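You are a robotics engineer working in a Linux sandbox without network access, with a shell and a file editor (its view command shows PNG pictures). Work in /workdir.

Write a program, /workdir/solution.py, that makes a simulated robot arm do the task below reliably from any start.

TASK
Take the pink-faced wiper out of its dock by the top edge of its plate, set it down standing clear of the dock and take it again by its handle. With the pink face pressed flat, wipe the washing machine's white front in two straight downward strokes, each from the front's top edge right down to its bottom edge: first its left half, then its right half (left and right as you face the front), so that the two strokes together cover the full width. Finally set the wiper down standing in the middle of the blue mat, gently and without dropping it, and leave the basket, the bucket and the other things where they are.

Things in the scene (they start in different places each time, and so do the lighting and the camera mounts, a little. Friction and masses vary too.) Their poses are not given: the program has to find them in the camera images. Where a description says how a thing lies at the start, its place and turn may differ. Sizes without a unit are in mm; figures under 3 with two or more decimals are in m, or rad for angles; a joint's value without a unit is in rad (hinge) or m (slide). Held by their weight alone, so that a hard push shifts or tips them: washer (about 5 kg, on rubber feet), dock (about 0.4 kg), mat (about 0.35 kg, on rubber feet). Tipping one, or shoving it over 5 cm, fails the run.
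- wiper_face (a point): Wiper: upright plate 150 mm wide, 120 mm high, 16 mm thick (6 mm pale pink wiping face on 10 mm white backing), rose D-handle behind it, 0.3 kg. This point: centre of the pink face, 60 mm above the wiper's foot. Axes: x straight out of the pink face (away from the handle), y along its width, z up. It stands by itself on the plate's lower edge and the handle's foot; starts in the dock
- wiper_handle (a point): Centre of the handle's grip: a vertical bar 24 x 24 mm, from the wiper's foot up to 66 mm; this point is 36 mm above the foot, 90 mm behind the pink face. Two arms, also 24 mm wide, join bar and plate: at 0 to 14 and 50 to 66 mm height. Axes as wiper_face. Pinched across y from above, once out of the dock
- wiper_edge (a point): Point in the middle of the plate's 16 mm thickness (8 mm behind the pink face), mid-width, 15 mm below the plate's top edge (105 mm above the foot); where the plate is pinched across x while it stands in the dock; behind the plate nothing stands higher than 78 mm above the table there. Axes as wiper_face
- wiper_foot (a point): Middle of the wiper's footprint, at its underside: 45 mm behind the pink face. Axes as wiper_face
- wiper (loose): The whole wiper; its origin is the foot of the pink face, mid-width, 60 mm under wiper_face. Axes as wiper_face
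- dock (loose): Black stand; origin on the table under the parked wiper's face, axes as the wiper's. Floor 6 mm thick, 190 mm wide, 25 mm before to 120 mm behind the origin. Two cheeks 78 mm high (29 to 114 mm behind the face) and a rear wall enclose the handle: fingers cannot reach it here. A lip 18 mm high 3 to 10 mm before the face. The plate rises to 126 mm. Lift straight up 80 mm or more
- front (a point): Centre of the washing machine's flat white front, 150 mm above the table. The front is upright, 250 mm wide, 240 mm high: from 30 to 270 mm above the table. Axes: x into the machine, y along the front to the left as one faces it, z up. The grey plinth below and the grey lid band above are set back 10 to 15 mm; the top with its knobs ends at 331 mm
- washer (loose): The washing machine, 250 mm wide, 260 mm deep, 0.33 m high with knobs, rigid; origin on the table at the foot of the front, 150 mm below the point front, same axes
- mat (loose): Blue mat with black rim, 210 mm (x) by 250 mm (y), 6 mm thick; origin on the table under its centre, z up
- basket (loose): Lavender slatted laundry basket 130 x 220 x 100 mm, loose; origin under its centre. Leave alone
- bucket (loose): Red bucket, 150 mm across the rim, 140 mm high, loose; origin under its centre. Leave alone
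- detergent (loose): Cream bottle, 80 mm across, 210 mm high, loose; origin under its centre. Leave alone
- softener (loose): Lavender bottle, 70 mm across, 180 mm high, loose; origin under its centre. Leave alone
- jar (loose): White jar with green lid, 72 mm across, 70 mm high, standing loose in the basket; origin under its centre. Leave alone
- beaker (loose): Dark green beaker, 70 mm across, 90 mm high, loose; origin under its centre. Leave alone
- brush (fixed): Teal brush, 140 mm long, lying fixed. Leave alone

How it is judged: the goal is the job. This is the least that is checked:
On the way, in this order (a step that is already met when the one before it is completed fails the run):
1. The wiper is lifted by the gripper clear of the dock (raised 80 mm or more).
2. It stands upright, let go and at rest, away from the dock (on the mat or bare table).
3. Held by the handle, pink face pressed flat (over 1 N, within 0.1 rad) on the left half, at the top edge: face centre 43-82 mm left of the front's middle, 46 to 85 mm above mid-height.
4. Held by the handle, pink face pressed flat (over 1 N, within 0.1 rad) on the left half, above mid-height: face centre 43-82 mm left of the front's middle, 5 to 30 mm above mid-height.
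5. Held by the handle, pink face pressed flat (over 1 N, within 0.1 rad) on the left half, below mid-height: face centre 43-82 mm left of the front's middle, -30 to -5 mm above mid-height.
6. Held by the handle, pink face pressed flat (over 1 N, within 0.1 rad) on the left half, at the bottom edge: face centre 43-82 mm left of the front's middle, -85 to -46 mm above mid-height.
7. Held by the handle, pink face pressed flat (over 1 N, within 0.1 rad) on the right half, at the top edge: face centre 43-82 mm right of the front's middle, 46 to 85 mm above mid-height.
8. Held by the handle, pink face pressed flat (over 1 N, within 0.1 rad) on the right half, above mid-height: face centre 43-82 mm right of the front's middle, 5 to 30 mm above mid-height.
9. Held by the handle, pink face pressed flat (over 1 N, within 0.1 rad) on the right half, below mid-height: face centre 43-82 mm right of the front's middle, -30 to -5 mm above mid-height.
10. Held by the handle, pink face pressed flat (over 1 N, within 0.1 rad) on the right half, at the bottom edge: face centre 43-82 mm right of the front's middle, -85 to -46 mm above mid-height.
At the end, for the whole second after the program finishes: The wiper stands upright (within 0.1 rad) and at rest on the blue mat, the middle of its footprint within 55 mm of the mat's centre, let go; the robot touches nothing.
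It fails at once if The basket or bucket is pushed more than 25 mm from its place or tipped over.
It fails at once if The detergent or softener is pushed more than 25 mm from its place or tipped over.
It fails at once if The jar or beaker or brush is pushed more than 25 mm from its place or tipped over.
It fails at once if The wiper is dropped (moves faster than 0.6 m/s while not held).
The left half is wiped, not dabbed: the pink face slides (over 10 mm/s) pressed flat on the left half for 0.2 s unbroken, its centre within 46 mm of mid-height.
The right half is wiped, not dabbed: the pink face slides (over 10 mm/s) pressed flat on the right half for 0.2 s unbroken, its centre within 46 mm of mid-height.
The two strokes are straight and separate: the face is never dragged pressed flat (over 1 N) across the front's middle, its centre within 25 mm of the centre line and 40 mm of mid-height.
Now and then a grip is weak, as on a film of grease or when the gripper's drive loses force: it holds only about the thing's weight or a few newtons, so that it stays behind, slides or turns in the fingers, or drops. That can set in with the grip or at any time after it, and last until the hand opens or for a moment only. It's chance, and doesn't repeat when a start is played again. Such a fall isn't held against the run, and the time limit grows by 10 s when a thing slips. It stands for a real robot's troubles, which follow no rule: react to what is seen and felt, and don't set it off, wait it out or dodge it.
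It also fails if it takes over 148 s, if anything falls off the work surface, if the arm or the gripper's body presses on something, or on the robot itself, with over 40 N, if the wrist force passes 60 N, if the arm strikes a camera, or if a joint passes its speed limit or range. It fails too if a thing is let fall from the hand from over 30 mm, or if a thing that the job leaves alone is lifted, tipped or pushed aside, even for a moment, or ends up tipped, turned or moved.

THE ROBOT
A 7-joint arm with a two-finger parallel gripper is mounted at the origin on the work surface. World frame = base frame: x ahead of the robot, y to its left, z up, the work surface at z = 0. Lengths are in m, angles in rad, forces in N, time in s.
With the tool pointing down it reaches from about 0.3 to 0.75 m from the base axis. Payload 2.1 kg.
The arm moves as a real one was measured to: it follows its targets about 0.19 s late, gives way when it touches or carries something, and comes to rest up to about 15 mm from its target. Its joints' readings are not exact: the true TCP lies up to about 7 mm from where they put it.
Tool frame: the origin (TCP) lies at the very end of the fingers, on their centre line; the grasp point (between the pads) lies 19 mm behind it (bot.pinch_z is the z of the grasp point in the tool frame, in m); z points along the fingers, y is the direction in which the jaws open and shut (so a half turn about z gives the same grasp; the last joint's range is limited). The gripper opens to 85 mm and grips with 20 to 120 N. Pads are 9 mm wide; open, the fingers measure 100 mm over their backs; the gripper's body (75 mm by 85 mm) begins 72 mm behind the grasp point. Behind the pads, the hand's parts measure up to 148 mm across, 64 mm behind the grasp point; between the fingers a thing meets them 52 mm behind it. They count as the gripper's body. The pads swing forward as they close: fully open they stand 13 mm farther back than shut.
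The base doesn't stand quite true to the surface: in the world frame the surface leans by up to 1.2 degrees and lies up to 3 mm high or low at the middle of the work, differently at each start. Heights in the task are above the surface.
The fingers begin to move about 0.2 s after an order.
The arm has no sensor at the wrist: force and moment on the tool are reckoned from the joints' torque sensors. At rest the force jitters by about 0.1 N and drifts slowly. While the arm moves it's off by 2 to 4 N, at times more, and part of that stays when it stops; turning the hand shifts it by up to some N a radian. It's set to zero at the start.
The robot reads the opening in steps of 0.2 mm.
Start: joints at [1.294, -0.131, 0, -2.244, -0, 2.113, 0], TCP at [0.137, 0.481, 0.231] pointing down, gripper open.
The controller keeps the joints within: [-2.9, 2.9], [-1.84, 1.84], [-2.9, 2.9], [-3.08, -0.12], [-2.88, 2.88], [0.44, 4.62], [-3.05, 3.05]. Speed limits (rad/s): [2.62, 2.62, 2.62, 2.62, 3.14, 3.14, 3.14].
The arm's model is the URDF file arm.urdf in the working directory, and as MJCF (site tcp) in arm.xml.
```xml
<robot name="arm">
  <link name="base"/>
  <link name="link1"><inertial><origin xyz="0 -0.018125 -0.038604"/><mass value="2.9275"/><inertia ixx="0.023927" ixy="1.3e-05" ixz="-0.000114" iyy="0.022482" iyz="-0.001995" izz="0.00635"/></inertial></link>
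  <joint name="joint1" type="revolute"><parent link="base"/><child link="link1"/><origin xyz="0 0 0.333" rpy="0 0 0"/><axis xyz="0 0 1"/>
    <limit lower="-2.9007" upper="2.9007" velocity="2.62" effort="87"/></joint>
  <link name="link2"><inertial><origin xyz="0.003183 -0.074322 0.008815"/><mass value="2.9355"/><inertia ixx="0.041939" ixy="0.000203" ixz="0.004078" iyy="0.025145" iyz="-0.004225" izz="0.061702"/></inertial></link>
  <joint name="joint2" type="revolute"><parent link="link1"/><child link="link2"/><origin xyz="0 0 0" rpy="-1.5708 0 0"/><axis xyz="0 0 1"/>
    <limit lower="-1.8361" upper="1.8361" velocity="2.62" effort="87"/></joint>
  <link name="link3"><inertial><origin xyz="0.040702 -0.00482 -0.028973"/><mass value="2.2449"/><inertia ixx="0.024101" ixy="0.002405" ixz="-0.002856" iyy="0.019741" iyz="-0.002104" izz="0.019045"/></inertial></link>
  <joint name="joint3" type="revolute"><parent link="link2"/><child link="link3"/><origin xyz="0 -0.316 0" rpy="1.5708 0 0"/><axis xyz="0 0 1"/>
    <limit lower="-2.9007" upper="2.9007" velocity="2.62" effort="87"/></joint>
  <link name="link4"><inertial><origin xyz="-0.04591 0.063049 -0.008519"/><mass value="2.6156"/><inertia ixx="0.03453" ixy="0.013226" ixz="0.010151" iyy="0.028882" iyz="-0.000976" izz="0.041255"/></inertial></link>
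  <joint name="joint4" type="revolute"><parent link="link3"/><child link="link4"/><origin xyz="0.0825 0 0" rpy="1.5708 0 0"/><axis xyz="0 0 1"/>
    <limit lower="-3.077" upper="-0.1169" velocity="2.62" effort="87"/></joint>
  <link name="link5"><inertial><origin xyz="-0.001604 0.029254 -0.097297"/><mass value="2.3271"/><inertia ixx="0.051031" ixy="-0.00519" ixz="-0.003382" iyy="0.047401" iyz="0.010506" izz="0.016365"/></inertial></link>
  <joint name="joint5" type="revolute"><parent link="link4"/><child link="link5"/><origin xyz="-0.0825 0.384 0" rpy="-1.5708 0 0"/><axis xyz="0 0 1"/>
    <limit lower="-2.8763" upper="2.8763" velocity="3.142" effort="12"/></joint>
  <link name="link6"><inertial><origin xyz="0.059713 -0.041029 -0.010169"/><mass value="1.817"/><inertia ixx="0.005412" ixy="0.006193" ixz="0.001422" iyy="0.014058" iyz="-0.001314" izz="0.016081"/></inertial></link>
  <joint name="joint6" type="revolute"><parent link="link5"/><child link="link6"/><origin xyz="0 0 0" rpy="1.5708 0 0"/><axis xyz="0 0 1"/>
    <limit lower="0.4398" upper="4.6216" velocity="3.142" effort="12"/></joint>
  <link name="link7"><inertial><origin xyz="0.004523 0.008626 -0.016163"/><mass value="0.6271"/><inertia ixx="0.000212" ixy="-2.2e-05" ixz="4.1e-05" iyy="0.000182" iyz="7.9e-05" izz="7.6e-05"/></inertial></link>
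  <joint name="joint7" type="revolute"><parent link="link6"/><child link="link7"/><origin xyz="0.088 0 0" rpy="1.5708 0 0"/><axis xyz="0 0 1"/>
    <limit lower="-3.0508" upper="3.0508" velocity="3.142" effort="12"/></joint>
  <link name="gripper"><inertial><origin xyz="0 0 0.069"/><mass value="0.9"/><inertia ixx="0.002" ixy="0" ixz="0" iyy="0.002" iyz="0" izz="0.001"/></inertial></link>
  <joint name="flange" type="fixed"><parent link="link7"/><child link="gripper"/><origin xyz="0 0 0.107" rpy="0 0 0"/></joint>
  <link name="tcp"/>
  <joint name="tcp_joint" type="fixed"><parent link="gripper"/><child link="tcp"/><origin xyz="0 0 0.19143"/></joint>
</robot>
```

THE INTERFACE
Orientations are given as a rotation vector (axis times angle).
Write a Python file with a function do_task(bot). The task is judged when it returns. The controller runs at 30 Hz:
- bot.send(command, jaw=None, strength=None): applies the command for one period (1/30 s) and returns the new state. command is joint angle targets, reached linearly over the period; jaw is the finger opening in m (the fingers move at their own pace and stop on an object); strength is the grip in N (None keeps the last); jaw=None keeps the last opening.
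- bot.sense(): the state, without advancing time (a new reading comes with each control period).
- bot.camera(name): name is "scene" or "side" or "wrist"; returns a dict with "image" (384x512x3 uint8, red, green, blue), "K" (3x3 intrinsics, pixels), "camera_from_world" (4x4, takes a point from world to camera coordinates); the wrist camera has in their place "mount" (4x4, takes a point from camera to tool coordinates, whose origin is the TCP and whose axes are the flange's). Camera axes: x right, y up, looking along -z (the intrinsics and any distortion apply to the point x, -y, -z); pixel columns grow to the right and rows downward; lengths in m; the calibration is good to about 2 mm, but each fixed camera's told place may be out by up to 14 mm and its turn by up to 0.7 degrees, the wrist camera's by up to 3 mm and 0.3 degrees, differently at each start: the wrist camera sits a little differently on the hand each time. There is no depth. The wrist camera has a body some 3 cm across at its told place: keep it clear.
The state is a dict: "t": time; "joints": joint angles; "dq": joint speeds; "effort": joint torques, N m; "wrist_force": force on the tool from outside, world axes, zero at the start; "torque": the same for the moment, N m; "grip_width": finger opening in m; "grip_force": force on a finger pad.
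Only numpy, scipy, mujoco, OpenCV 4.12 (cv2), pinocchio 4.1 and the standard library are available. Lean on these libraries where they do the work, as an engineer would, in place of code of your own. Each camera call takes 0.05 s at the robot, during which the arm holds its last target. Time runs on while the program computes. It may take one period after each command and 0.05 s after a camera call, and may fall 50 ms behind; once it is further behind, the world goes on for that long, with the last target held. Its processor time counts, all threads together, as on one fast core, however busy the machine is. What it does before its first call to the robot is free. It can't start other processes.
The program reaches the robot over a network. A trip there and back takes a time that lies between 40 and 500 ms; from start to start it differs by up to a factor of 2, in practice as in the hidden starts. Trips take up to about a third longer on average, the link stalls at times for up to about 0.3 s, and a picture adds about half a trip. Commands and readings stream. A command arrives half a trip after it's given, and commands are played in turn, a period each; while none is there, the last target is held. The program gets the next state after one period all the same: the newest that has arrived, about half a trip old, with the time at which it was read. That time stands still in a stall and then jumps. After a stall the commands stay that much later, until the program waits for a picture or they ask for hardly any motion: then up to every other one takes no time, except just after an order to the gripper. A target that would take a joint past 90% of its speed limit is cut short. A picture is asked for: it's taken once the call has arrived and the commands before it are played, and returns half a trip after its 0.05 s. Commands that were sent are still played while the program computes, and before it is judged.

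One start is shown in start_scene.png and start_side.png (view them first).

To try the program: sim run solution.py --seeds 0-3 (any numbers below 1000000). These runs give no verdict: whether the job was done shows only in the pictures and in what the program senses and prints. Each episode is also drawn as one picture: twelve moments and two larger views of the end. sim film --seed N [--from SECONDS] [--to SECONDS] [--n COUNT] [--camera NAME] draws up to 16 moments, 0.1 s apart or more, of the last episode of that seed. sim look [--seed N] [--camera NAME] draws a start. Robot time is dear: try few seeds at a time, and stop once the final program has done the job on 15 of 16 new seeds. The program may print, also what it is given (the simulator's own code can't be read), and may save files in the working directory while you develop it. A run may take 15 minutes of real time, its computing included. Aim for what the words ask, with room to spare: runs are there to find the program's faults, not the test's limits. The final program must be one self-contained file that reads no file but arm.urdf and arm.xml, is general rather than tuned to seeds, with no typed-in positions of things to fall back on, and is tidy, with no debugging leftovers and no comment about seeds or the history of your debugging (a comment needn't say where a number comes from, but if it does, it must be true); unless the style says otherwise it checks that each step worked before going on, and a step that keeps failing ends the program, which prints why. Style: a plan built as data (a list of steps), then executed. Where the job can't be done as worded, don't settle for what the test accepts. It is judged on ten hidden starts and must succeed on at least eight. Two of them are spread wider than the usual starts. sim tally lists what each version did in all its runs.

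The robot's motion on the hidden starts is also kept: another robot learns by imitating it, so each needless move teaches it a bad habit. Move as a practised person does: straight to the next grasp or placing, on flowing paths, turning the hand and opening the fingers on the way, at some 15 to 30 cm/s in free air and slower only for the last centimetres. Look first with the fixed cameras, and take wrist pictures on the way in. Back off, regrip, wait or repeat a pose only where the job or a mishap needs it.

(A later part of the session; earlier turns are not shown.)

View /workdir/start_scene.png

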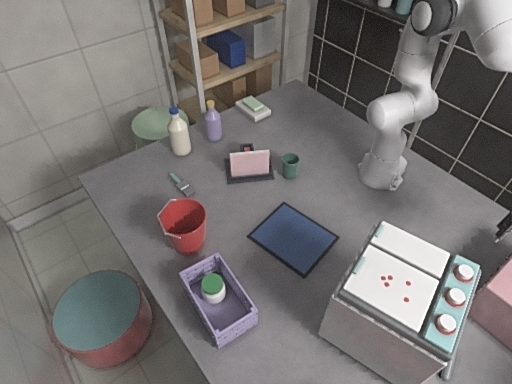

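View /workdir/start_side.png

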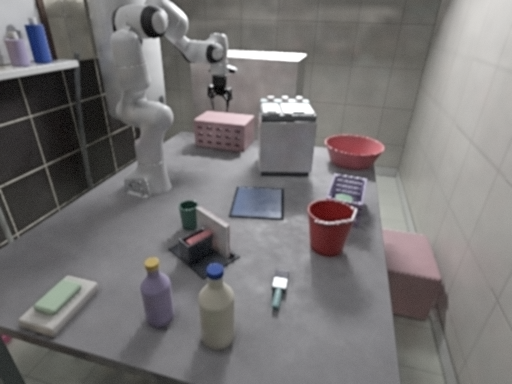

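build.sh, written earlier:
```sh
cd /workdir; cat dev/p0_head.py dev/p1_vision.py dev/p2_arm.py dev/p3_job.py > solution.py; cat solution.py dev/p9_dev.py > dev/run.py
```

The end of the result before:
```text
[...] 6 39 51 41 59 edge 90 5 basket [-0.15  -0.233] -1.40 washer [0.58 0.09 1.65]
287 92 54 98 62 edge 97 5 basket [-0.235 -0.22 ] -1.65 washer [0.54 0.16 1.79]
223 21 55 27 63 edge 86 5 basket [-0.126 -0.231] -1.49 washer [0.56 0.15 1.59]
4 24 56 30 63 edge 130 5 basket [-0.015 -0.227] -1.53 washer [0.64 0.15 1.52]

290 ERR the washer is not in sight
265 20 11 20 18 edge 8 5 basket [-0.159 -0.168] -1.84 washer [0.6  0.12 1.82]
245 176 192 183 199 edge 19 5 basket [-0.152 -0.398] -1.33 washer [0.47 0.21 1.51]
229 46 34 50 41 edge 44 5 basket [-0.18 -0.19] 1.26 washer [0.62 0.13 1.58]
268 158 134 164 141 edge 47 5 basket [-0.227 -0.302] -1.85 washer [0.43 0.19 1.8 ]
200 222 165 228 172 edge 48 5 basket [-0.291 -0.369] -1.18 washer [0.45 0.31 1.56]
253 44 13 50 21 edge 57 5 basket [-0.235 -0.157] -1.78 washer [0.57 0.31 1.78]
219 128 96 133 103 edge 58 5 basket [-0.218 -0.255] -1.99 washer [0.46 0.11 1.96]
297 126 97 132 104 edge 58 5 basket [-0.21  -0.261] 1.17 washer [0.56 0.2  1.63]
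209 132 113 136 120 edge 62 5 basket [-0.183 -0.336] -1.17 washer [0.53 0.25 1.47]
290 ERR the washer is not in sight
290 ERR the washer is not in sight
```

```bash
cd /workdir && python3 - <<'E'
import cv2,numpy as np
ims=[cv2.resize(cv2.imread(f'looks/{s}.png')[100:384,100:440],None,fx=2,fy=2,interpolation=cv2.INTER_CUBIC) for s in (222,274,283,290,265,103)]
cv2.imwrite('pics/z.png',np.vstack([np.hstack(ims[:3]),np.hstack(ims[3:])]))
E
```

View /workdir/pics/z.png

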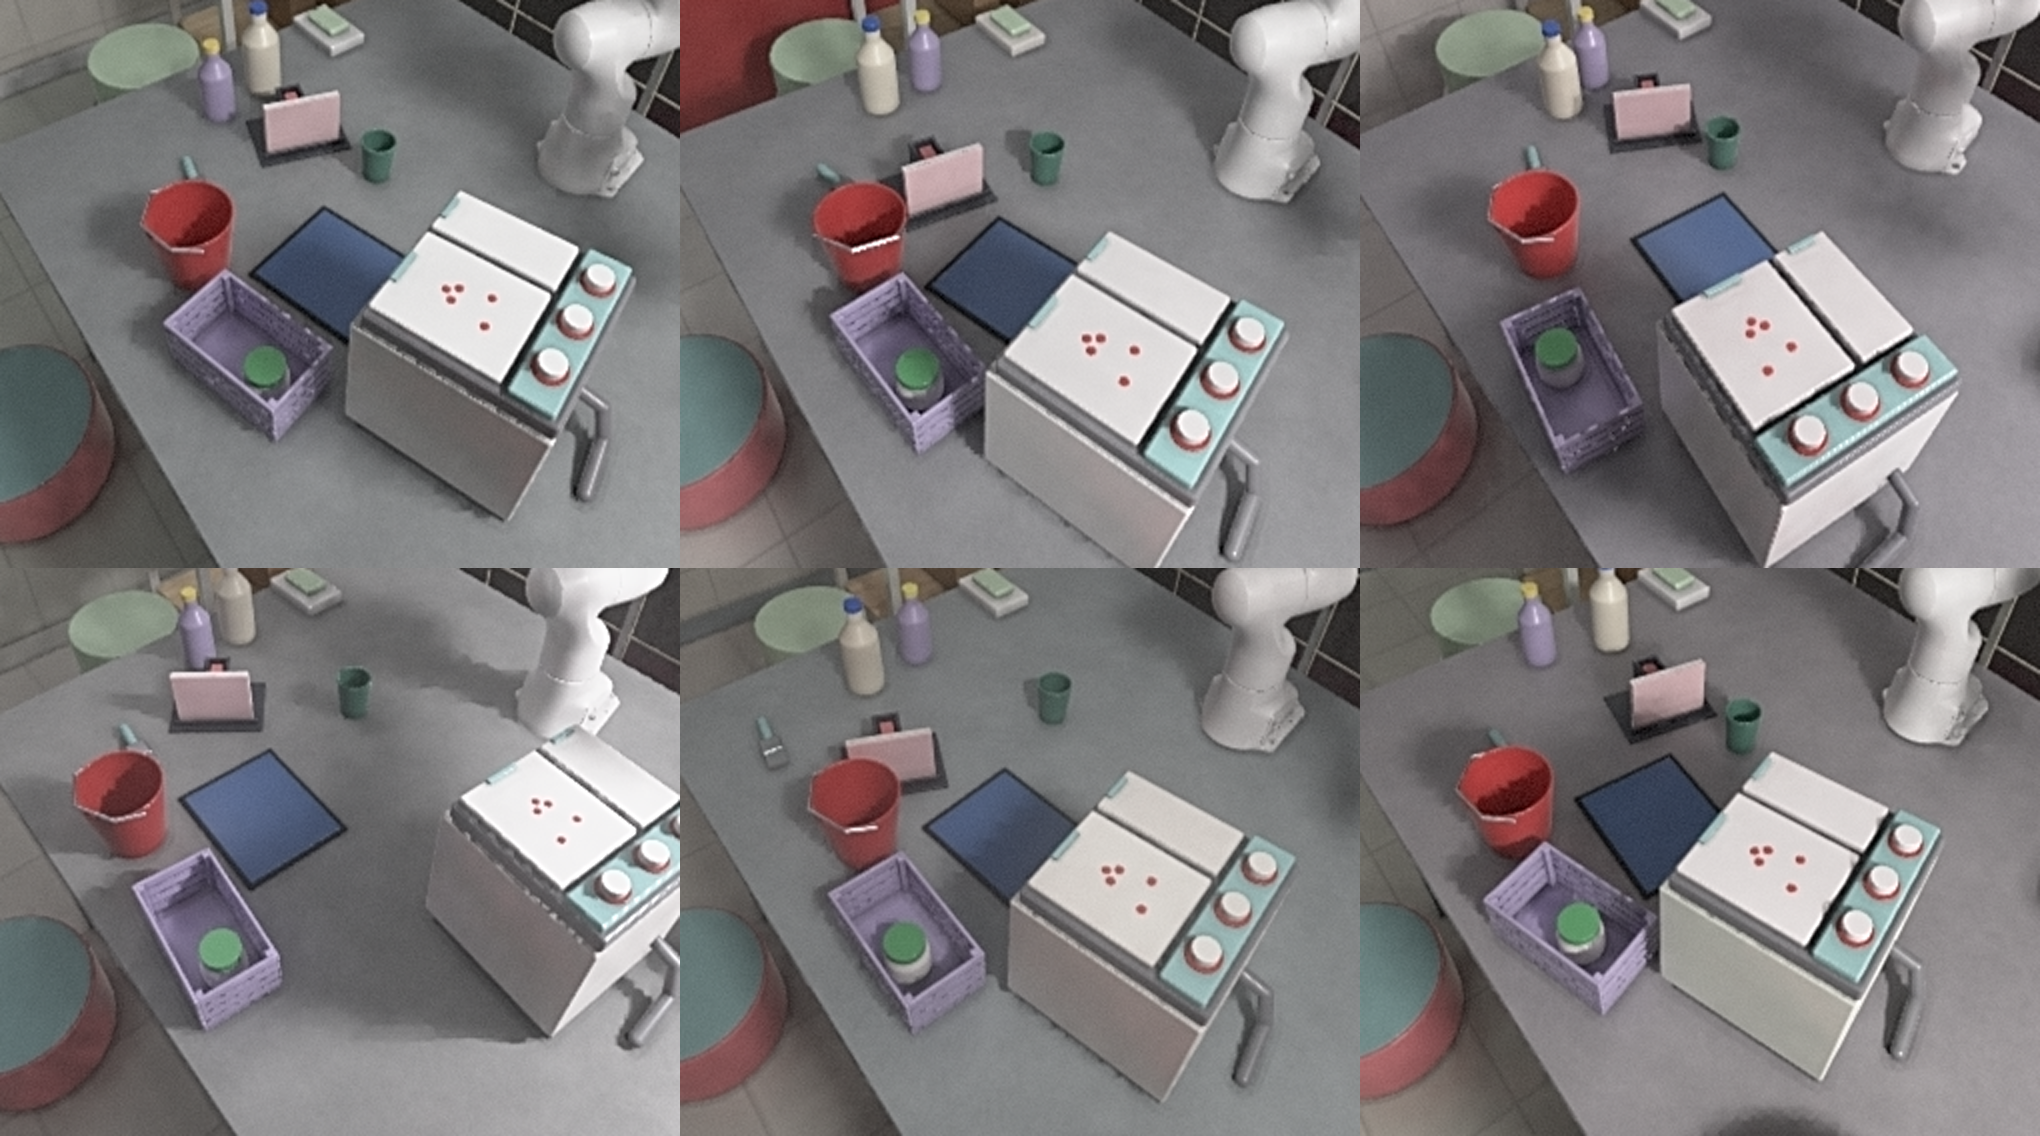

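```bash
cd /workdir && cat > dev/t14.py <<'E'
from lib import *
import glob
D={}
for i in range(4): D.update(pickle.load(open(f'data/looks{i}.pkl','rb')))
X_=np.array([d['x'] for d in D.values()]); print('min',X_[:,3:12].min(0),'\nmax',X_[:,3:12].max(0)); print('cam',np.abs(X_[:,12:18]).max(0))
for s,d in D.items():
    h=wrap(2*heading(d['b'][0]))/2
    if abs(h)>.42: print(s,'basket heading',h)
for k in range(5):
    P=np.array([d['b'][k][:2,3] for d in D.values()]); print(k,P.min(0),P.max(0))
ds=load('s0')['scene']
ims=[]
for s in (290,283):
    v=View(dict(image=cv2.imread(f'looks/{s}.png')[...,::-1].copy(),K=ds['K'],camera_from_world=ds['camera_from_world']))
    ims+=[v.rgb[...,::-1].astype(np.uint8),(np.dstack([v.likeness(LILAC),v.likeness(TEAL),v.likeness(LID)*.6])*255).astype(np.uint8)]
    if s==290:
        for p in ((418,255),(425,235),(435,225),(402,266)): print(p,v.rgb[p[1],p[0]],v.red[p[1],p[0]],v.blue[p[1],p[0]],v.light[p[1],p[0]])
grid([cv2.resize(i,None,fx=2,fy=2) for i in ims],2)
E
python3 dev/t14.py
```

View /workdir/pics/z.png

```text
min [ 0.3249  0.0786 -1.4134  0.4043 -0.1954 -0.1792  0.2126 -0.4929 -0.2583] 
max [0.6535 0.6377 1.9571 0.6487 0.0684 3.0667 0.6325 0.5968 1.7063]
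cam [0.0123 0.013  0.0227 0.021  0.0209 0.0088]
247 basket heading 1.4287643441244366
283 basket heading 1.4125158754881326
0 [ 0.6988 -0.0567] [0.873  0.1462]
1 [ 0.6786 -0.3253] [ 0.8664 -0.1687]
2 [ 0.2268 -0.3112] [ 0.3802 -0.0887]
3 [ 0.2158 -0.6592] [ 0.81   -0.0231]
4 [ 0.2775 -0.8014] [ 0.5726 -0.5377]
(418, 255) [186.5777 217.9379 218.9966] -0.07602177 0.0023795208 1.86338
(425, 235) [199.6594 217.5331 218.8652] -0.042036768 0.0029975187 1.9001641
(435, 225) [142.1082 140.7098 142.1686] 0.004808687 0.0050153686 1.2812846
(402, 266) [115.5531 115.9042 117.2419] -0.0014663477 0.0055472585 1.0576028
```

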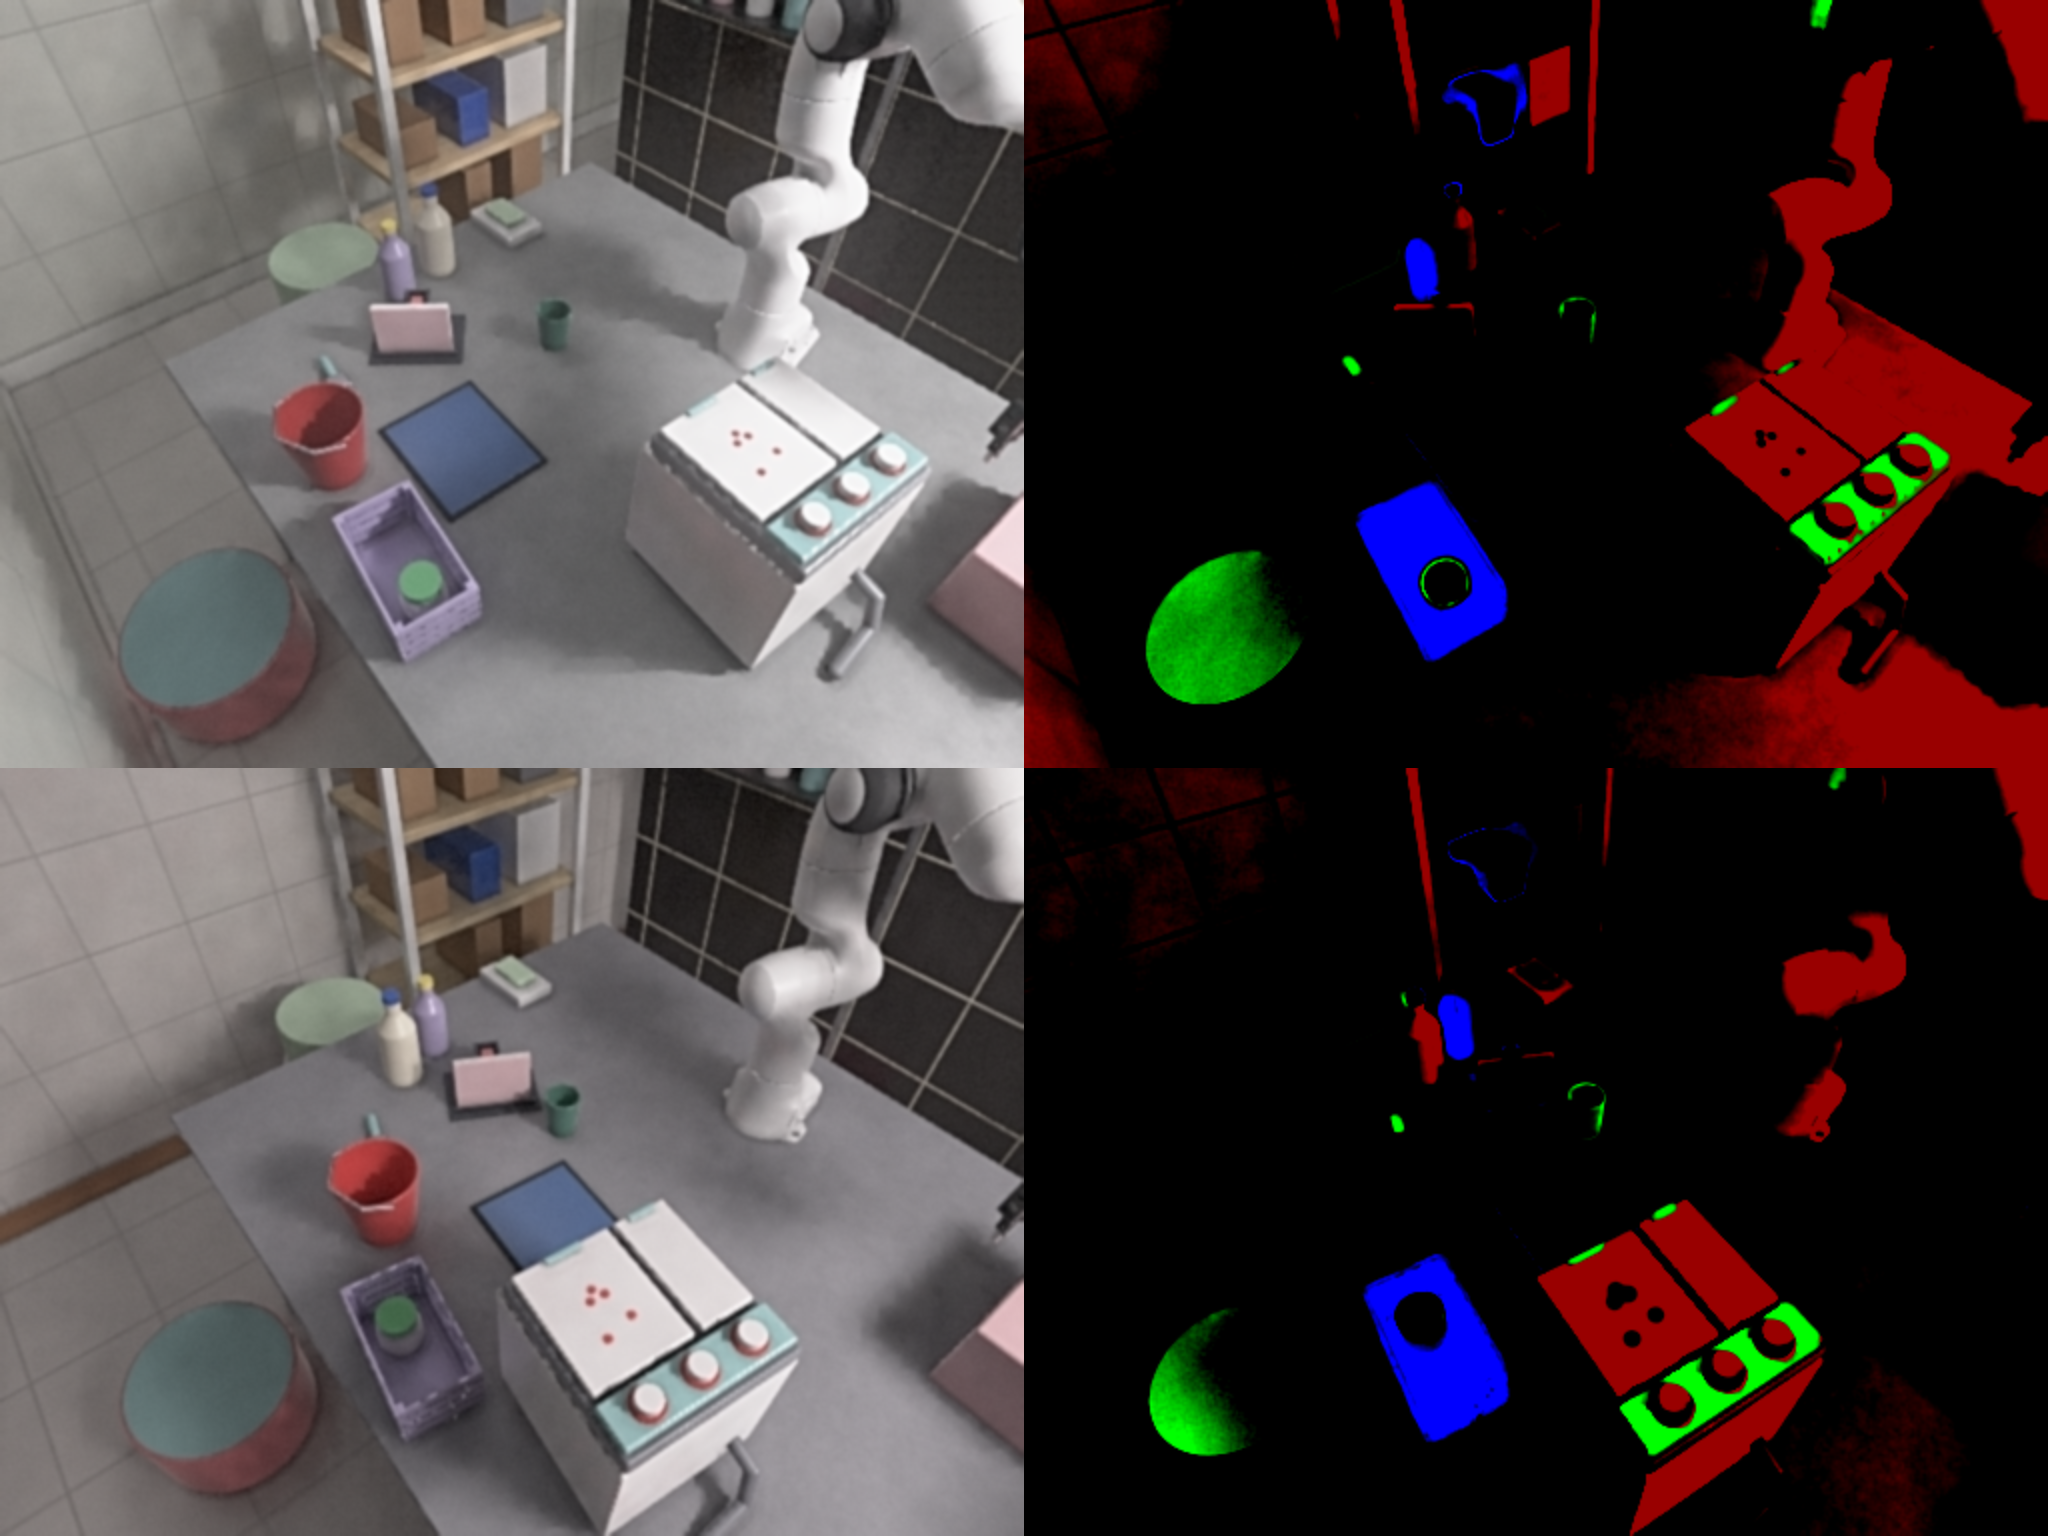

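```bash
cd /workdir && cat > dev/t15.py <<'E'
from lib import *
D={}
for i in range(4): D.update(pickle.load(open(f'data/looks{i}.pkl','rb')))
bad=[s for s,d in D.items() if not(1.2<d['x'][5]<2.1 and d['x'][10]<-.1 and .5<d['x'][11]<1.8)]; print(bad,[D[s]['x'][3:12] for s in bad])
print('softener',[(s,d['b'][3][:2,3]) for s,d in D.items() if d['b'][3][1,3]>-.4])
ds=[load(f's{s}')['scene'] for s in range(12)]; Ts=[inverse(np.array(d['camera_from_world'])) for d in ds]
T=pose(np.mean([t[:3,3] for t in Ts],0),np.mean([pinocchio.log3(t[:3,:3]) for t in Ts],0))
_rf=S.rigid_fit
def rf(*a):
    r=_rf(*a); print('      fit %.2f'%r[0],r[1][:3,3],'%.2f'%heading(r[1])); return r
S.rigid_fit=rf
_cs=S.colour_search
def cs(c,b,st,*a):
    r=_cs(c,b,st,*a); print('   colour',len(st),[('%.2f'%v,T[:2,3].round(2).tolist(),'%.2f'%heading(T)) for v,T in r[:3]]); return r
S.colour_search=cs
for s in bad+[290,283]:
    print(s); shot=dict(image=cv2.imread(f'looks/{s}.png')[...,::-1].copy(),K=ds[0]['K'],camera_from_world=inverse(T))
    try: World({'scene':View(shot)})
    except Failure as e: print(e)
E
python3 dev/t15.py
```

```text
[231, 247, 263, 232] [array([ 0.459 ,  0.2422,  1.645 ,  0.4478, -0.0784,  0.4151,  0.2447,  0.5968, -0.0525]), array([ 0.4213,  0.2216,  1.7603,  0.6186, -0.0181, -0.0875,  0.2126,  0.5758, -0.1225]), array([ 0.3249,  0.6377, -1.4134,  0.467 , -0.0492,  2.6789,  0.3663, -0.3404,  1.0807]), array([ 0.4633,  0.1702,  1.5783,  0.4828, -0.074 ,  0.3075,  0.2338,  0.5938, -0.2583])]
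softener [(289, array([ 0.81  , -0.0231]))]
231
   colour 72 [('0.53', [0.46, 0.24], '1.75'), ('0.52', [0.49, 0.25], '1.75'), ('0.48', [0.41, 0.23], '1.40')]
   colour 3 [('0.62', [0.44, 0.23], '1.63'), ('0.54', [0.46, 0.25], '1.75'), ('0.44', [0.46, 0.25], '1.87')]
      fit 0.78 [ 0.4658  0.2475 -0.0075] 1.64
   colour 3 [('0.42', [0.54, 0.3], '2.44'), ('0.41', [0.53, 0.31], '2.56'), ('0.40', [0.51, 0.27], '2.32')]
      fit 0.17 [0.5709 0.3015 0.0004] 2.49
   colour 3 [('0.38', [0.36, 0.23], '1.52'), ('0.34', [0.35, 0.24], '1.40'), ('0.29', [0.33, 0.23], '1.28')]
      fit 0.46 [ 0.3693  0.2356 -0.009 ] 1.64
   colour 9 [('1.00', [0.47, -0.06], '0.35'), ('0.80', [0.45, -0.06], '0.00'), ('0.74', [0.48, -0.09], '1.75')]
   colour 3 [('1.00', [0.47, -0.07], '0.35'), ('1.00', [0.47, -0.07], '0.47'), ('0.95', [0.46, -0.07], '0.23')]
      fit 0.99 [ 0.4583 -0.0716 -0.0065] 0.41
   colour 3 [('0.76', [0.47, -0.08], '1.87'), ('0.74', [0.48, -0.09], '1.75'), ('0.71', [0.47, -0.09], '1.63')]
      fit 0.58 [ 0.4347 -0.0587  0.003 ] 1.98
   colour 3 [('0.67', [0.48, -0.08], '2.91'), ('0.66', [0.47, -0.07], '2.79'), ('0.65', [0.47, -0.08], '2.67')]
      fit 0.10 [ 0.4988 -0.0875 -0.0027] 3.00
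   colour 36 [('0.79', [0.24, 0.57], '-1.75'), ('0.72', [0.25, 0.54], '-1.40'), ('0.72', [0.27, 0.59], '-0.35')]
   colour 3 [('0.82', [0.24, 0.58], '-1.75'), ('0.68', [0.24, 0.59], '-1.87'), ('0.59', [0.25, 0.57], '-1.63')]
      fit 0.21 [ 0.2507  0.5524 -0.0009] -1.67
   colour 3 [('0.79', [0.28, 0.59], '-0.23'), ('0.72', [0.27, 0.59], '-0.35'), ('0.70', [0.26, 0.58], '-0.47')]
      fit 0.50 [0.2542 0.5992 0.0005] -0.05
   colour 3 [('0.53', [0.28, 0.55], '-1.17'), ('0.47', [0.27, 0.56], '-0.93'), ('0.45', [0.27, 0.56], '-1.05')]
      fit 0.25 [ 0.2993  0.514  -0.0002] -1.13
   colour 18 [('0.77', [0.77, 0.02], '0.35'), ('0.65', [0.77, 0.02], '-0.00'), ('0.57', [0.75, 0.0], '0.70')]
   colour 1 [('0.78', [0.77, 0.01], '0.35')]
   colour 1 [('0.87', [0.72, -0.26], '-0.00')]
   colour 1 [('0.90', [0.73, -0.27], '-0.00')]
   colour 1 [('0.80', [0.35, -0.28], '-0.00')]
   colour 1 [('0.81', [0.34, -0.28], '-0.00')]
   colour 2 [('0.84', [0.52, -0.6], '-0.00'), ('0.17', [0.74, 0.06], '-0.00')]
   colour 1 [('0.84', [0.52, -0.6], '-0.00')]
   colour 2 [('0.53', [0.42, -0.74], '-0.00'), ('0.37', [0.37, -0.59], '-0.00')]
   colour 1 [('0.54', [0.43, -0.74], '-0.00')]
247
   colour 72 [('0.53', [0.4, 0.22], '1.75'), ('0.50', [0.42, 0.23], '1.75'), ('0.49', [0.08, 0.34], '0.35')]
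   colour 3 [('0.58', [0.39, 0.22], '1.75'), ('0.47', [0.42, 0.22], '1.87'), ('0.45', [0.38, 0.21], '1.63')]
      fit 0.75 [0.4159 0.2223 0.0077] 1.76
   colour 3 [('0.48', [0.08, 0.34], '0.35'), ('0.45', [0.07, 0.31], '0.47'), ('0.27', [0.08, 0.35], '0.23')]
      fit 0.21 [ 0.0566  0.3438 -0.0011] 0.42
   colour 3 [('0.47', [0.48, 0.31], '2.79'), ('0.44', [0.47, 0.29], '2.67'), ('0.42', [0.48, 0.33], '2.91')]
      fit 0.21 [0.5131 0.2893 0.0001] 2.78
   colour 9 [('0.88', [0.62, -0.01], '0.00'), ('0.79', [0.6, -0.04], '1.40'), ('0.75', [0.63, -0.02], '2.79')]
   colour 3 [('0.99', [0.61, -0.02], '-0.12'), ('0.91', [0.61, -0.02], '0.00'), ('0.77', [0.6, -0.02], '0.12')]
      fit 1.00 [ 0.6166 -0.0171  0.0087] -0.08
   colour 3 [('0.80', [0.61, -0.05], '1.28'), ('0.80', [0.61, -0.04], '1.40'), ('0.78', [0.61, -0.04], '1.52')]
      fit 0.48 [ 0.6219 -0.0507 -0.0092] 1.46
   colour 3 [('0.82', [0.62, -0.02], '2.91'), ('0.78', [0.62, -0.02], '2.79'), ('0.75', [0.62, -0.04], '2.67')]
      fit 0.99 [ 0.6167 -0.017   0.0089] 3.06
   colour 72 [('0.80', [0.22, 0.56], '-0.35'), ('0.79', [0.22, 0.55], '-0.70'), ('0.76', [0.56, -0.36], '1.40')]
   colour 3 [('0.87', [0.21, 0.57], '-0.23'), ('0.85', [0.21, 0.56], '-0.35'), ('0.81', [0.21, 0.56], '-0.47')]
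      fit 0.61 [ 0.1969  0.5748 -0.001 ] -0.14
   colour 3 [('0.80', [0.55, -0.38], '1.52'), ('0.73', [0.57, -0.36], '1.28'), ('0.73', [0.56, -0.38], '1.40')]
      fit 0.51 [ 0.5578 -0.3702  0.0044] 1.51
   colour 3 [('0.44', [0.2, 0.54], '-0.93'), ('0.42', [0.2, 0.52], '-1.17'), ('0.39', [0.21, 0.53], '-1.05')]
      fit 0.30 [ 0.2186  0.5534 -0.0008] -0.79
   colour 18 [('0.59', [0.81, -0.01], '1.40'), ('0.57', [0.82, -0.05], '0.00'), ('0.51', [0.81, -0.07], '0.35')]
   colour 1 [('0.60', [0.8, -0.01], '1.40')]
   colour 1 [('0.74', [0.73, -0.3], '0.00')]
   colour 1 [('0.76', [0.73, -0.3], '0.00')]
   colour 1 [('0.86', [0.31, -0.32], '0.00')]
   colour 1 [('0.89', [0.31, -0.31], '0.00')]
   colour 2 [('0.82', [0.45, -0.63], '0.00'), ('0.40', [0.87, -0.01], '0.00')]
   colour 1 [('0.84', [0.45, -0.64], '0.00')]
   colour 2 [('0.60', [0.56, -0.65], '0.00'), ('0.11', [0.4, -0.77], '0.00')]
   colour 1 [('0.60', [0.56, -0.65], '0.00')]
263
   colour 72 [('0.43', [0.3, 0.64], '-1.40'), ('0.36', [0.32, 0.65], '-1.40'), ('0.33', [0.08, 0.34], '0.35')]
   colour 3 [('0.41', [0.3, 0.64], '-1.40'), ('0.35', [0.27, 0.63], '-1.28'), ('0.32', [0.33, 0.64], '-1.52')]
      fit 0.43 [0.327  0.6327 0.0029] -1.40
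   colour 3 [('0.41', [0.07, 0.32], '0.35'), ('0.35', [0.08, 0.31], '0.47'), ('0.18', [0.08, 0.37], '0.23')]
      fit 0.26 [0.0615 0.2862 0.001 ] 0.37
   colour 3 [('0.31', [0.41, 0.21], '2.09'), ('0.31', [0.41, 0.19], '1.97'), ('0.27', [0.42, 0.2], '2.21')]
      fit 0.30 [ 0.4098  0.2031 -0.0041] 1.91
   colour 9 [('0.90', [0.47, -0.04], '2.79'), ('0.83', [0.46, -0.07], '1.05'), ('0.76', [0.47, -0.07], '2.44')]
   colour 3 [('1.00', [0.47, -0.04], '2.67'), ('0.94', [0.47, -0.04], '2.79'), ('0.79', [0.47, -0.04], '2.91')]
      fit 1.00 [ 0.4667 -0.0451 -0.0025] 2.68
   colour 3 [('0.83', [0.46, -0.07], '1.05'), ('0.80', [0.46, -0.06], '0.93'), ('0.78', [0.46, -0.07], '1.17')]
      fit 0.47 [ 0.4424 -0.0502  0.0013] 1.11
   colour 3 [('0.65', [0.46, -0.04], '0.47'), ('0.60', [0.47, -0.04], '0.35'), ('0.60', [0.47, -0.03], '0.23')]
      fit 0.09 [ 0.4748 -0.051   0.0004] 0.51
   colour 36 [('0.85', [0.37, -0.34], '1.05'), ('0.67', [0.35, -0.34], '1.40'), ('0.63', [0.37, -0.34], '0.70')]
   colour 3 [('0.85', [0.37, -0.34], '1.05'), ('0.84', [0.36, -0.34], '1.17'), ('0.76', [0.38, -0.34], '0.93')]
      fit 0.98 [ 0.3677 -0.3342 -0.0026] 1.08
   colour 18 [('0.83', [0.79, -0.05], '2.79'), ('0.54', [0.77, -0.05], '-0.00'), ('0.48', [0.79, -0.05], '2.44')]
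   colour 1 [('0.83', [0.79, -0.05], '2.79')]
   colour 2 [('0.73', [0.72, -0.3], '-0.00'), ('0.47', [0.73, -0.25], '-0.00')]
   colour 1 [('0.79', [0.72, -0.3], '-0.00')]
   colour 1 [('0.67', [0.29, -0.21], '-0.00')]
   colour 1 [('0.67', [0.3, -0.21], '-0.00')]
   colour 2 [('0.50', [0.37, -0.62], '-0.00'), ('0.31', [0.82, -0.07], '-0.00')]
   colour 1 [('0.52', [0.37, -0.61], '-0.00')]
   colour 1 [('0.32', [0.43, -0.69], '-0.00')]
   colour 1 [('0.36', [0.44, -0.68], '-0.00')]
232
   colour 18 [('0.52', [0.42, 0.16], '1.40'), ('0.47', [0.48, 0.18], '1.75'), ('0.46', [0.34, 0.21], '1.05')]
   colour 3 [('0.64', [0.43, 0.17], '1.52'), ('0.55', [0.42, 0.17], '1.40'), ('0.42', [0.39, 0.16], '1.28')]
      fit 0.77 [0.4658 0.1719 0.0017] 1.59
   colour 3 [('0.43', [0.34, 0.2], '0.82'), ('0.40', [0.33, 0.21], '0.70'), ('0.39', [0.32, 0.24], '0.58')]
      fit 0.19 [0.3286 0.1722 0.0021] 0.75
   colour 3 [('0.35', [0.55, 0.19], '2.21'), ('0.33', [0.52, 0.17], '1.97'), ('0.33', [0.54, 0.18], '2.09')]
      fit 0.24 [0.5528 0.1462 0.0035] 2.23
   colour 9 [('1.00', [0.49, -0.06], '0.35'), ('0.84', [0.47, -0.06], '0.00'), ('0.78', [0.49, -0.09], '1.75')]
   colour 3 [('1.00', [0.49, -0.06], '0.35'), ('1.00', [0.48, -0.07], '0.23'), ('0.92', [0.48, -0.07], '0.47')]
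      fit 1.00 [ 0.4869 -0.0677  0.0012] 0.31
   colour 3 [('0.81', [0.48, -0.08], '1.87'), ('0.78', [0.49, -0.09], '1.75'), ('0.75', [0.49, -0.1], '1.63')]
      fit 0.58 [ 0.4615 -0.0549  0.001 ] 1.88
   colour 3 [('0.69', [0.5, -0.07], '2.79'), ('0.68', [0.49, -0.07], '2.91'), ('0.63', [0.49, -0.08], '2.67')]
      fit 0.25 [ 0.4776 -0.0481  0.0024] 2.93
   colour 36 [('0.75', [0.25, 0.58], '-0.35'), ('0.74', [0.22, 0.57], '-0.70'), ('0.71', [0.23, 0.55], '-1.05')]
   colour 3 [('0.82', [0.23, 0.59], '-0.23'), ('0.78', [0.25, 0.59], '-0.35'), ('0.76', [0.23, 0.57], '-0.47')]
      fit 0.55 [0.2265 0.5979 0.0001] -0.27
   colour 3 [('0.69', [0.22, 0.57], '-0.93'), ('0.51', [0.22, 0.56], '-1.05'), ('0.49', [0.23, 0.55], '-1.17')]
      fit 0.13 [ 0.2343  0.5717 -0.0006] -0.93
   colour 3 [('0.76', [0.59, -0.3], '1.17'), ('0.69', [0.6, -0.3], '1.05'), ('0.52', [0.6, -0.29], '0.93')]
      fit 0.50 [ 0.598  -0.3019  0.0047] 1.07
   colour 18 [('0.75', [0.78, 0.0], '0.35'), ('0.65', [0.79, 0.0], '-0.00'), ('0.58', [0.78, 0.0], '0.70')]
   colour 1 [('0.76', [0.78, -0.0], '0.35')]
   colour 2 [('0.71', [0.72, -0.26], '-0.00'), ('0.51', [0.72, -0.21], '-0.00')]
   colour 1 [('0.81', [0.72, -0.24], '-0.00')]
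   colour 1 [('0.87', [0.28, -0.24], '-0.00')]
   colour 1 [('0.88', [0.28, -0.23], '-0.00')]
   colour 2 [('0.81', [0.54, -0.55], '-0.00'), ('0.21', [0.83, -0.02], '-0.00')]
   colour 1 [('0.82', [0.54, -0.56], '-0.00')]
   colour 2 [('0.50', [0.43, -0.61], '-0.00'), ('0.09', [0.46, -0.68], '-0.00')]
   colour 1 [('0.51', [0.43, -0.6], '-0.00')]
290
   colour 72 [('0.45', [0.12, 0.2], '0.70'), ('0.39', [0.46, 0.2], '2.44'), ('0.38', [0.57, 0.56], '-1.75')]
   colour 3 [('0.46', [0.11, 0.22], '0.58'), ('0.45', [0.13, 0.19], '0.70'), ('0.45', [0.12, 0.19], '0.82')]
      fit 0.21 [0.0715 0.2421 0.0014] 0.57
   colour 3 [('0.45', [0.46, 0.18], '2.32'), ('0.39', [0.46, 0.2], '2.44'), ('0.33', [0.46, 0.22], '2.56')]
      fit 0.21 [ 0.4871  0.1504 -0.0002] 2.43
   colour 3 [('0.42', [0.55, 0.57], '-1.63'), ('0.39', [0.57, 0.57], '-1.75'), ('0.36', [0.61, 0.55], '-1.87')]
      fit 0.22 [ 0.5404  0.5739 -0.0006] -1.61
the washer is not in sight
283
   colour 36 [('0.58', [0.62, 0.11], '1.40'), ('0.43', [0.52, 0.14], '1.40'), ('0.41', [0.72, 0.19], '2.44')]
   colour 3 [('0.70', [0.62, 0.12], '1.52'), ('0.66', [0.6, 0.12], '1.40'), ('0.59', [0.58, 0.13], '1.28')]
      fit 0.68 [ 0.6136  0.1241 -0.0076] 1.46
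   colour 3 [('0.51', [0.55, 0.12], '1.52'), ('0.47', [0.53, 0.13], '1.40'), ('0.43', [0.51, 0.14], '1.28')]
      fit 0.38 [ 0.5475  0.1317 -0.0014] 1.47
   colour 3 [('0.43', [0.7, 0.18], '2.32'), ('0.42', [0.72, 0.2], '2.56'), ('0.41', [0.72, 0.19], '2.44')]
      fit 0.17 [ 0.6858  0.1757 -0.0046] 2.39
   colour 9 [('0.89', [0.49, -0.09], '1.40'), ('0.87', [0.49, -0.09], '0.00'), ('0.84', [0.49, -0.08], '1.75')]
   colour 3 [('0.93', [0.49, -0.08], '1.52'), ('0.89', [0.48, -0.09], '1.40'), ('0.88', [0.48, -0.09], '1.28')]
      fit 0.71 [ 0.4731 -0.0744  0.0005] 1.50
   colour 3 [('0.91', [0.49, -0.09], '-0.12'), ('0.91', [0.48, -0.08], '0.00'), ('0.87', [0.49, -0.09], '0.12')]
      fit 1.00 [ 0.4947 -0.0549  0.002 ] -0.08
   colour 3 [('0.91', [0.49, -0.08], '2.91'), ('0.86', [0.48, -0.09], '2.79'), ('0.80', [0.5, -0.09], '2.67')]
      fit 1.00 [ 0.4954 -0.0544  0.0028] 3.06
   colour 54 [('0.90', [0.4, -0.38], '1.05'), ('0.76', [0.22, 0.56], '-0.35'), ('0.68', [0.22, 0.53], '-0.70')]
   colour 3 [('0.90', [0.4, -0.38], '1.05'), ('0.82', [0.39, -0.38], '1.17'), ('0.77', [0.4, -0.38], '0.93')]
      fit 0.71 [ 0.3962 -0.3779  0.0022] 1.07
   colour 3 [('0.83', [0.22, 0.56], '-0.23'), ('0.80', [0.23, 0.56], '-0.35'), ('0.74', [0.23, 0.56], '-0.47')]
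      fit 0.44 [0.2064 0.5716 0.0001] -0.13
   colour 3 [('0.36', [0.22, 0.52], '-1.17'), ('0.35', [0.21, 0.54], '-0.93'), ('0.32', [0.23, 0.53], '-1.05')]
      fit 0.13 [ 0.2541  0.5243 -0.0013] -1.20
   colour 18 [('0.60', [0.8, 0.05], '1.40'), ('0.59', [0.81, 0.0], '-0.00'), ('0.52', [0.81, 0.0], '2.79')]
   colour 1 [('0.67', [0.79, 0.05], '1.40')]
   colour 1 [('0.85', [0.72, -0.26], '-0.00')]
   colour 1 [('0.87', [0.72, -0.26], '-0.00')]
   colour 1 [('0.80', [0.32, -0.25], '-0.00')]
   colour 1 [('0.82', [0.32, -0.25], '-0.00')]
   colour 2 [('0.84', [0.39, -0.61], '-0.00'), ('0.41', [0.8, 0.06], '-0.00')]
   colour 1 [('0.86', [0.39, -0.6], '-0.00')]
   colour 1 [('0.47', [0.48, -0.58], '-0.00')]
   colour 1 [('0.48', [0.49, -0.57], '-0.00')]
```

```bash
cd /workdir && cp solution.py dev/solution_v10.py && mkdir -p looks2 && for s in 4 6 9 103 $(seq 200 299); do f=$(sim look --seed $s --camera side | awk '{print $2}'); mv $f looks2/$s.png; done; grep -n "around_patches\|patches(" dev/p*.py
python3 - <<'E'
import sys; sys.path.insert(0,'dev'); from ed import *
between('dev/p1_vision.py','def patches(','class Edges','''def patches(view, camera, paint, height, others, region):
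    """Middles of the largest patches of a paint in a region, taken to lie at a height."""
    mask = (view.likeness(paint) > 0.5).astype(np.uint8)
    for operation, size in ((cv2.MORPH_OPEN, 3), (cv2.MORPH_CLOSE, 13)):
        mask = cv2.morphologyEx(mask, operation, np.ones((size, size), np.uint8))
    _, _, stats, middles = cv2.connectedComponentsWithStats(mask)
    area, rays = stats[1:, cv2.CC_STAT_AREA], view.rays(middles[1:])
    depth = (height - camera[2, 3]) / (rays @ camera[2, :3])
    points = apply(camera, rays * depth[:, None])
    near = (area >= 40) & (depth > 0) & region(points)
    near &= cast(rays, seen_from(camera, others))[0] > depth - 0.04
    return list(points[near][np.argsort(-area[near])][:4])


def around_patches(cameras, paint, anchor, period, others, region=in_reach):
    """For each patch of a paint, level poses at all headings that put the anchor point on it."""
    spots = []
    for view, camera in cameras:
        for spot in patches(view, camera, paint, anchor[2], others, region):
            if all(norm(spot - other) > 0.05 for other in spots):
                spots.append(spot)
    return [[pose(spot, a * Z) @ pose(-np.array(anchor))
             for a in np.arange(0, period - 0.01, np.pi / 9)] for spot in spots]


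''')
sub('dev/p1_vision.py',[
('''def refine_wiper(''','''def best_of_patches(cameras, parts, groups, others):
    """The best match among groups of starts; a convincing one ends the search."""
    best = NO_MATCH
    for starts in groups:
        if best.merit < 1:
            best = max(best, best_match(cameras, parts, starts, others), key=merit)
    return best


def refine_wiper('''),
('''        starts = [T for paint, point in ((ROSE, HANDLE_MIDDLE), (PINK, FACE)) for T in
                  around_patches(cameras, paint, apply(rest, point), 2 * np.pi, others, near)]
        match = best_match(cameras, {WIPER: rest}, starts, others)
''','''        groups = [starts for paint, point in ((ROSE, HANDLE_MIDDLE), (PINK, FACE)) for starts in
                  around_patches(cameras, paint, apply(rest, point), 2 * np.pi, others, near)]
        match = best_match(cameras, {WIPER: rest}, sum(groups, []), others)
'''),
('''            starts = around_patches(cameras, paint, anchor, period, hints[0])
            match = best_match(cameras, parts, starts, hints[0])
''','''            groups = around_patches(cameras, paint, anchor, period, hints[0])
            match = best_of_patches(cameras, parts, groups, hints[0])
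'''),
('''        p = points[:, None]
        return norm(np.maximum(np.maximum(self.lo - p, p - self.hi), 0)).min(1)
''','''        beyond = np.maximum(self.lo - points[:, None], points[:, None] - self.hi)
        return (norm(np.maximum(beyond, 0)) + np.minimum(beyond.max(2), 0)).min(1)
'''),
("to the body (0 inside).","to the body (negative inside)."),
])
between('dev/p1_vision.py','    def find_clutter','    @staticmethod','''    def find_clutter(self, cameras):
        found = {}
        groups = around_patches(cameras, LILAC, BASKET.hi[0] * Z / 2, np.pi, {})
        match = best_of_patches(cameras, {BASKET: np.eye(4)}, groups, {})
        if match.poses:
            found[BASKET] = match.poses[0]
        for body in VESSELS:
            groups = around_patches(cameras, body.paint[0], body.hi[0] * Z / 2, 0.1, found)
            starts = [self.surface(self.x) @ T for T, in groups]
            for score, T in colour_search(cameras, body, starts, 0.03, found)[:1]:
                if score > 0.1:
                    found[body] = colour_search(cameras, body, [T], 0.015, found, 3)[0][1]
        return found

''')
sub('dev/p1_vision.py',[('''CLUTTER = [BASKET, Vessel(RED, 150, 145, 140), Vessel(GREEN, 70, 90, 90),
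           Vessel(LILAC, 70, 180, 135), Vessel(CREAM, 80, 210, 160)]''','''VESSELS = [Vessel(RED, 150, 145, 140), Vessel(GREEN, 70, 90, 90),
           Vessel(LILAC, 70, 180, 135), Vessel(CREAM, 80, 210, 160)]''')])
E
sh dev/build.sh; echo 'CLUTTER=[BASKET]+VESSELS' >> dev/lib.py
cat > dev/t16.py <<'E'
# make two-camera test starts from look pictures: estimate both camera poses
from lib import *
import glob
ds=[load(f's{s}') for s in range(12)]
def mean(n):
    Ts=[inverse(np.array(d[n]['camera_from_world'])) for d in ds]; return pose(np.mean([t[:3,3] for t in Ts],0),np.mean([pinocchio.log3(t[:3,:3]) for t in Ts],0))
A,B=mean('scene'),mean('side'); World.FIXED_ERROR=np.repeat([.02,.03],3); out={}; flip=np.diag([1.,-1,-1,1])
for f in sorted(glob.glob('looks/*.png'))[int(sys.argv[1])::4]:
    s=int(f[6:-4]); shot=dict(image=cv2.imread(f)[...,::-1].copy(),K=ds[0]['scene']['K'],camera_from_world=inverse(A))
    try: w=World({'scene':View(shot)})
    except Exception as e: print(s,'ERR',e); continue
    x=w.x; ok=1.2<x[5]<2.1 and x[10]<-.1 and .5<x[11]<1.8 and abs(wrap(2*heading(w[BASKET]))/2)<.45
    if not ok: print(s,'odd',x[3:12],heading(w[BASKET]))
    Sf=inverse(w.table()); shot['camera_from_world']=inverse(Sf@w.camera('scene',w.scene,x)@flip)
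    th={b:Sf@T for b,T in w.bodies().items()}; th[WIPER]=th[DOCK]@DOCK_SEAT
    side=dict(image=cv2.imread(f'looks2/{s}.png')[...,::-1].copy(),K=ds[0]['side']['K'],camera_from_world=inverse(B)); v=View(side)
    pts=[(b.paint[0],apply(th[b],b.skin[b.skin[:,3]==b.paint[0]][:40,:3])) for b in CLUTTER if b in th]+[(BLUE,apply(th[MAT],MAT.skin[:40,:3]))]
    def sc(C): return sum(sample(v.likeness(p),v.project(apply(inverse(C),P))[None]).mean() for p,P in pts)
    C=v.pose
    for r in (.08,.02): C=max((C@pose(rotvec=[a,b,c]) for a in spread(r,r/5) for b in spread(r,r/5) for c in spread(r/2,r/2)),key=sc)
    side['camera_from_world']=inverse(C@flip); out[s]=dict(scene=shot,side=side,th=[th.get(b) for b in [WASHER,MAT,DOCK]+CLUTTER])
pickle.dump(out,open(f'data/two{sys.argv[1]}.pkl','wb'))
E
for i in 0 1 2 3; do python3 dev/t16.py $i & done; wait
```

```text
dev/p1_vision.py:236:def patches(view, camera, paint, height, others, region):
dev/p1_vision.py:250:def around_patches(cameras, paint, anchor, period, others, region=in_reach):
dev/p1_vision.py:254:        spots = spots or patches(view, camera, paint, anchor[2], others, region)
dev/p1_vision.py:467:                  around_patches(cameras, paint, apply(rest, point), 2 * np.pi, others, near)]
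dev/p1_vision.py:519:            starts = around_patches(cameras, paint, anchor, period, hints[0])
dev/p1_vision.py:553:            starts = around_patches(cameras, body.paint[0], body.hi[0] * Z / 2, period, {})
232 odd [ 0.4633  0.1702  1.5781  0.4827 -0.074   0.3074  0.234   0.5937 -0.2598] 0.20904371018932913
236 odd [ 0.4743  0.1408  1.8109  0.5796 -0.1496  0.2057  0.222   0.6104 -0.2206] 2.9749892984122344
241 odd [ 0.5226  0.1316  1.6383  0.5195 -0.0999  2.9239  0.2368  0.5929 -0.134 ] 0.08767909103935045
285 odd [ 0.4919  0.1603  1.4646  0.4817 -0.0258 -0.1556  0.2374  0.6062 -0.0814] 0.09798454373815527
247 odd [ 0.4213  0.2216  1.7603  0.6187 -0.0181 -0.0875  0.2127  0.5758 -0.1188] -0.13121197352445396
263 odd [ 0.3902  0.1951  1.7181  0.4609 -0.0513  2.6761  0.2224  0.5976 -0.1522] 2.782738594718737
295 odd [ 0.5571  0.1692  1.8953  0.4496 -0.0233  3.0046  0.2221  0.5963 -0.0641] 0.24837992904396394
299 odd [ 0.5395  0.1373  1.8056  0.502  -0.0753  0.1317  0.2364  0.6082 -0.1139] 0.42183697593981634
```

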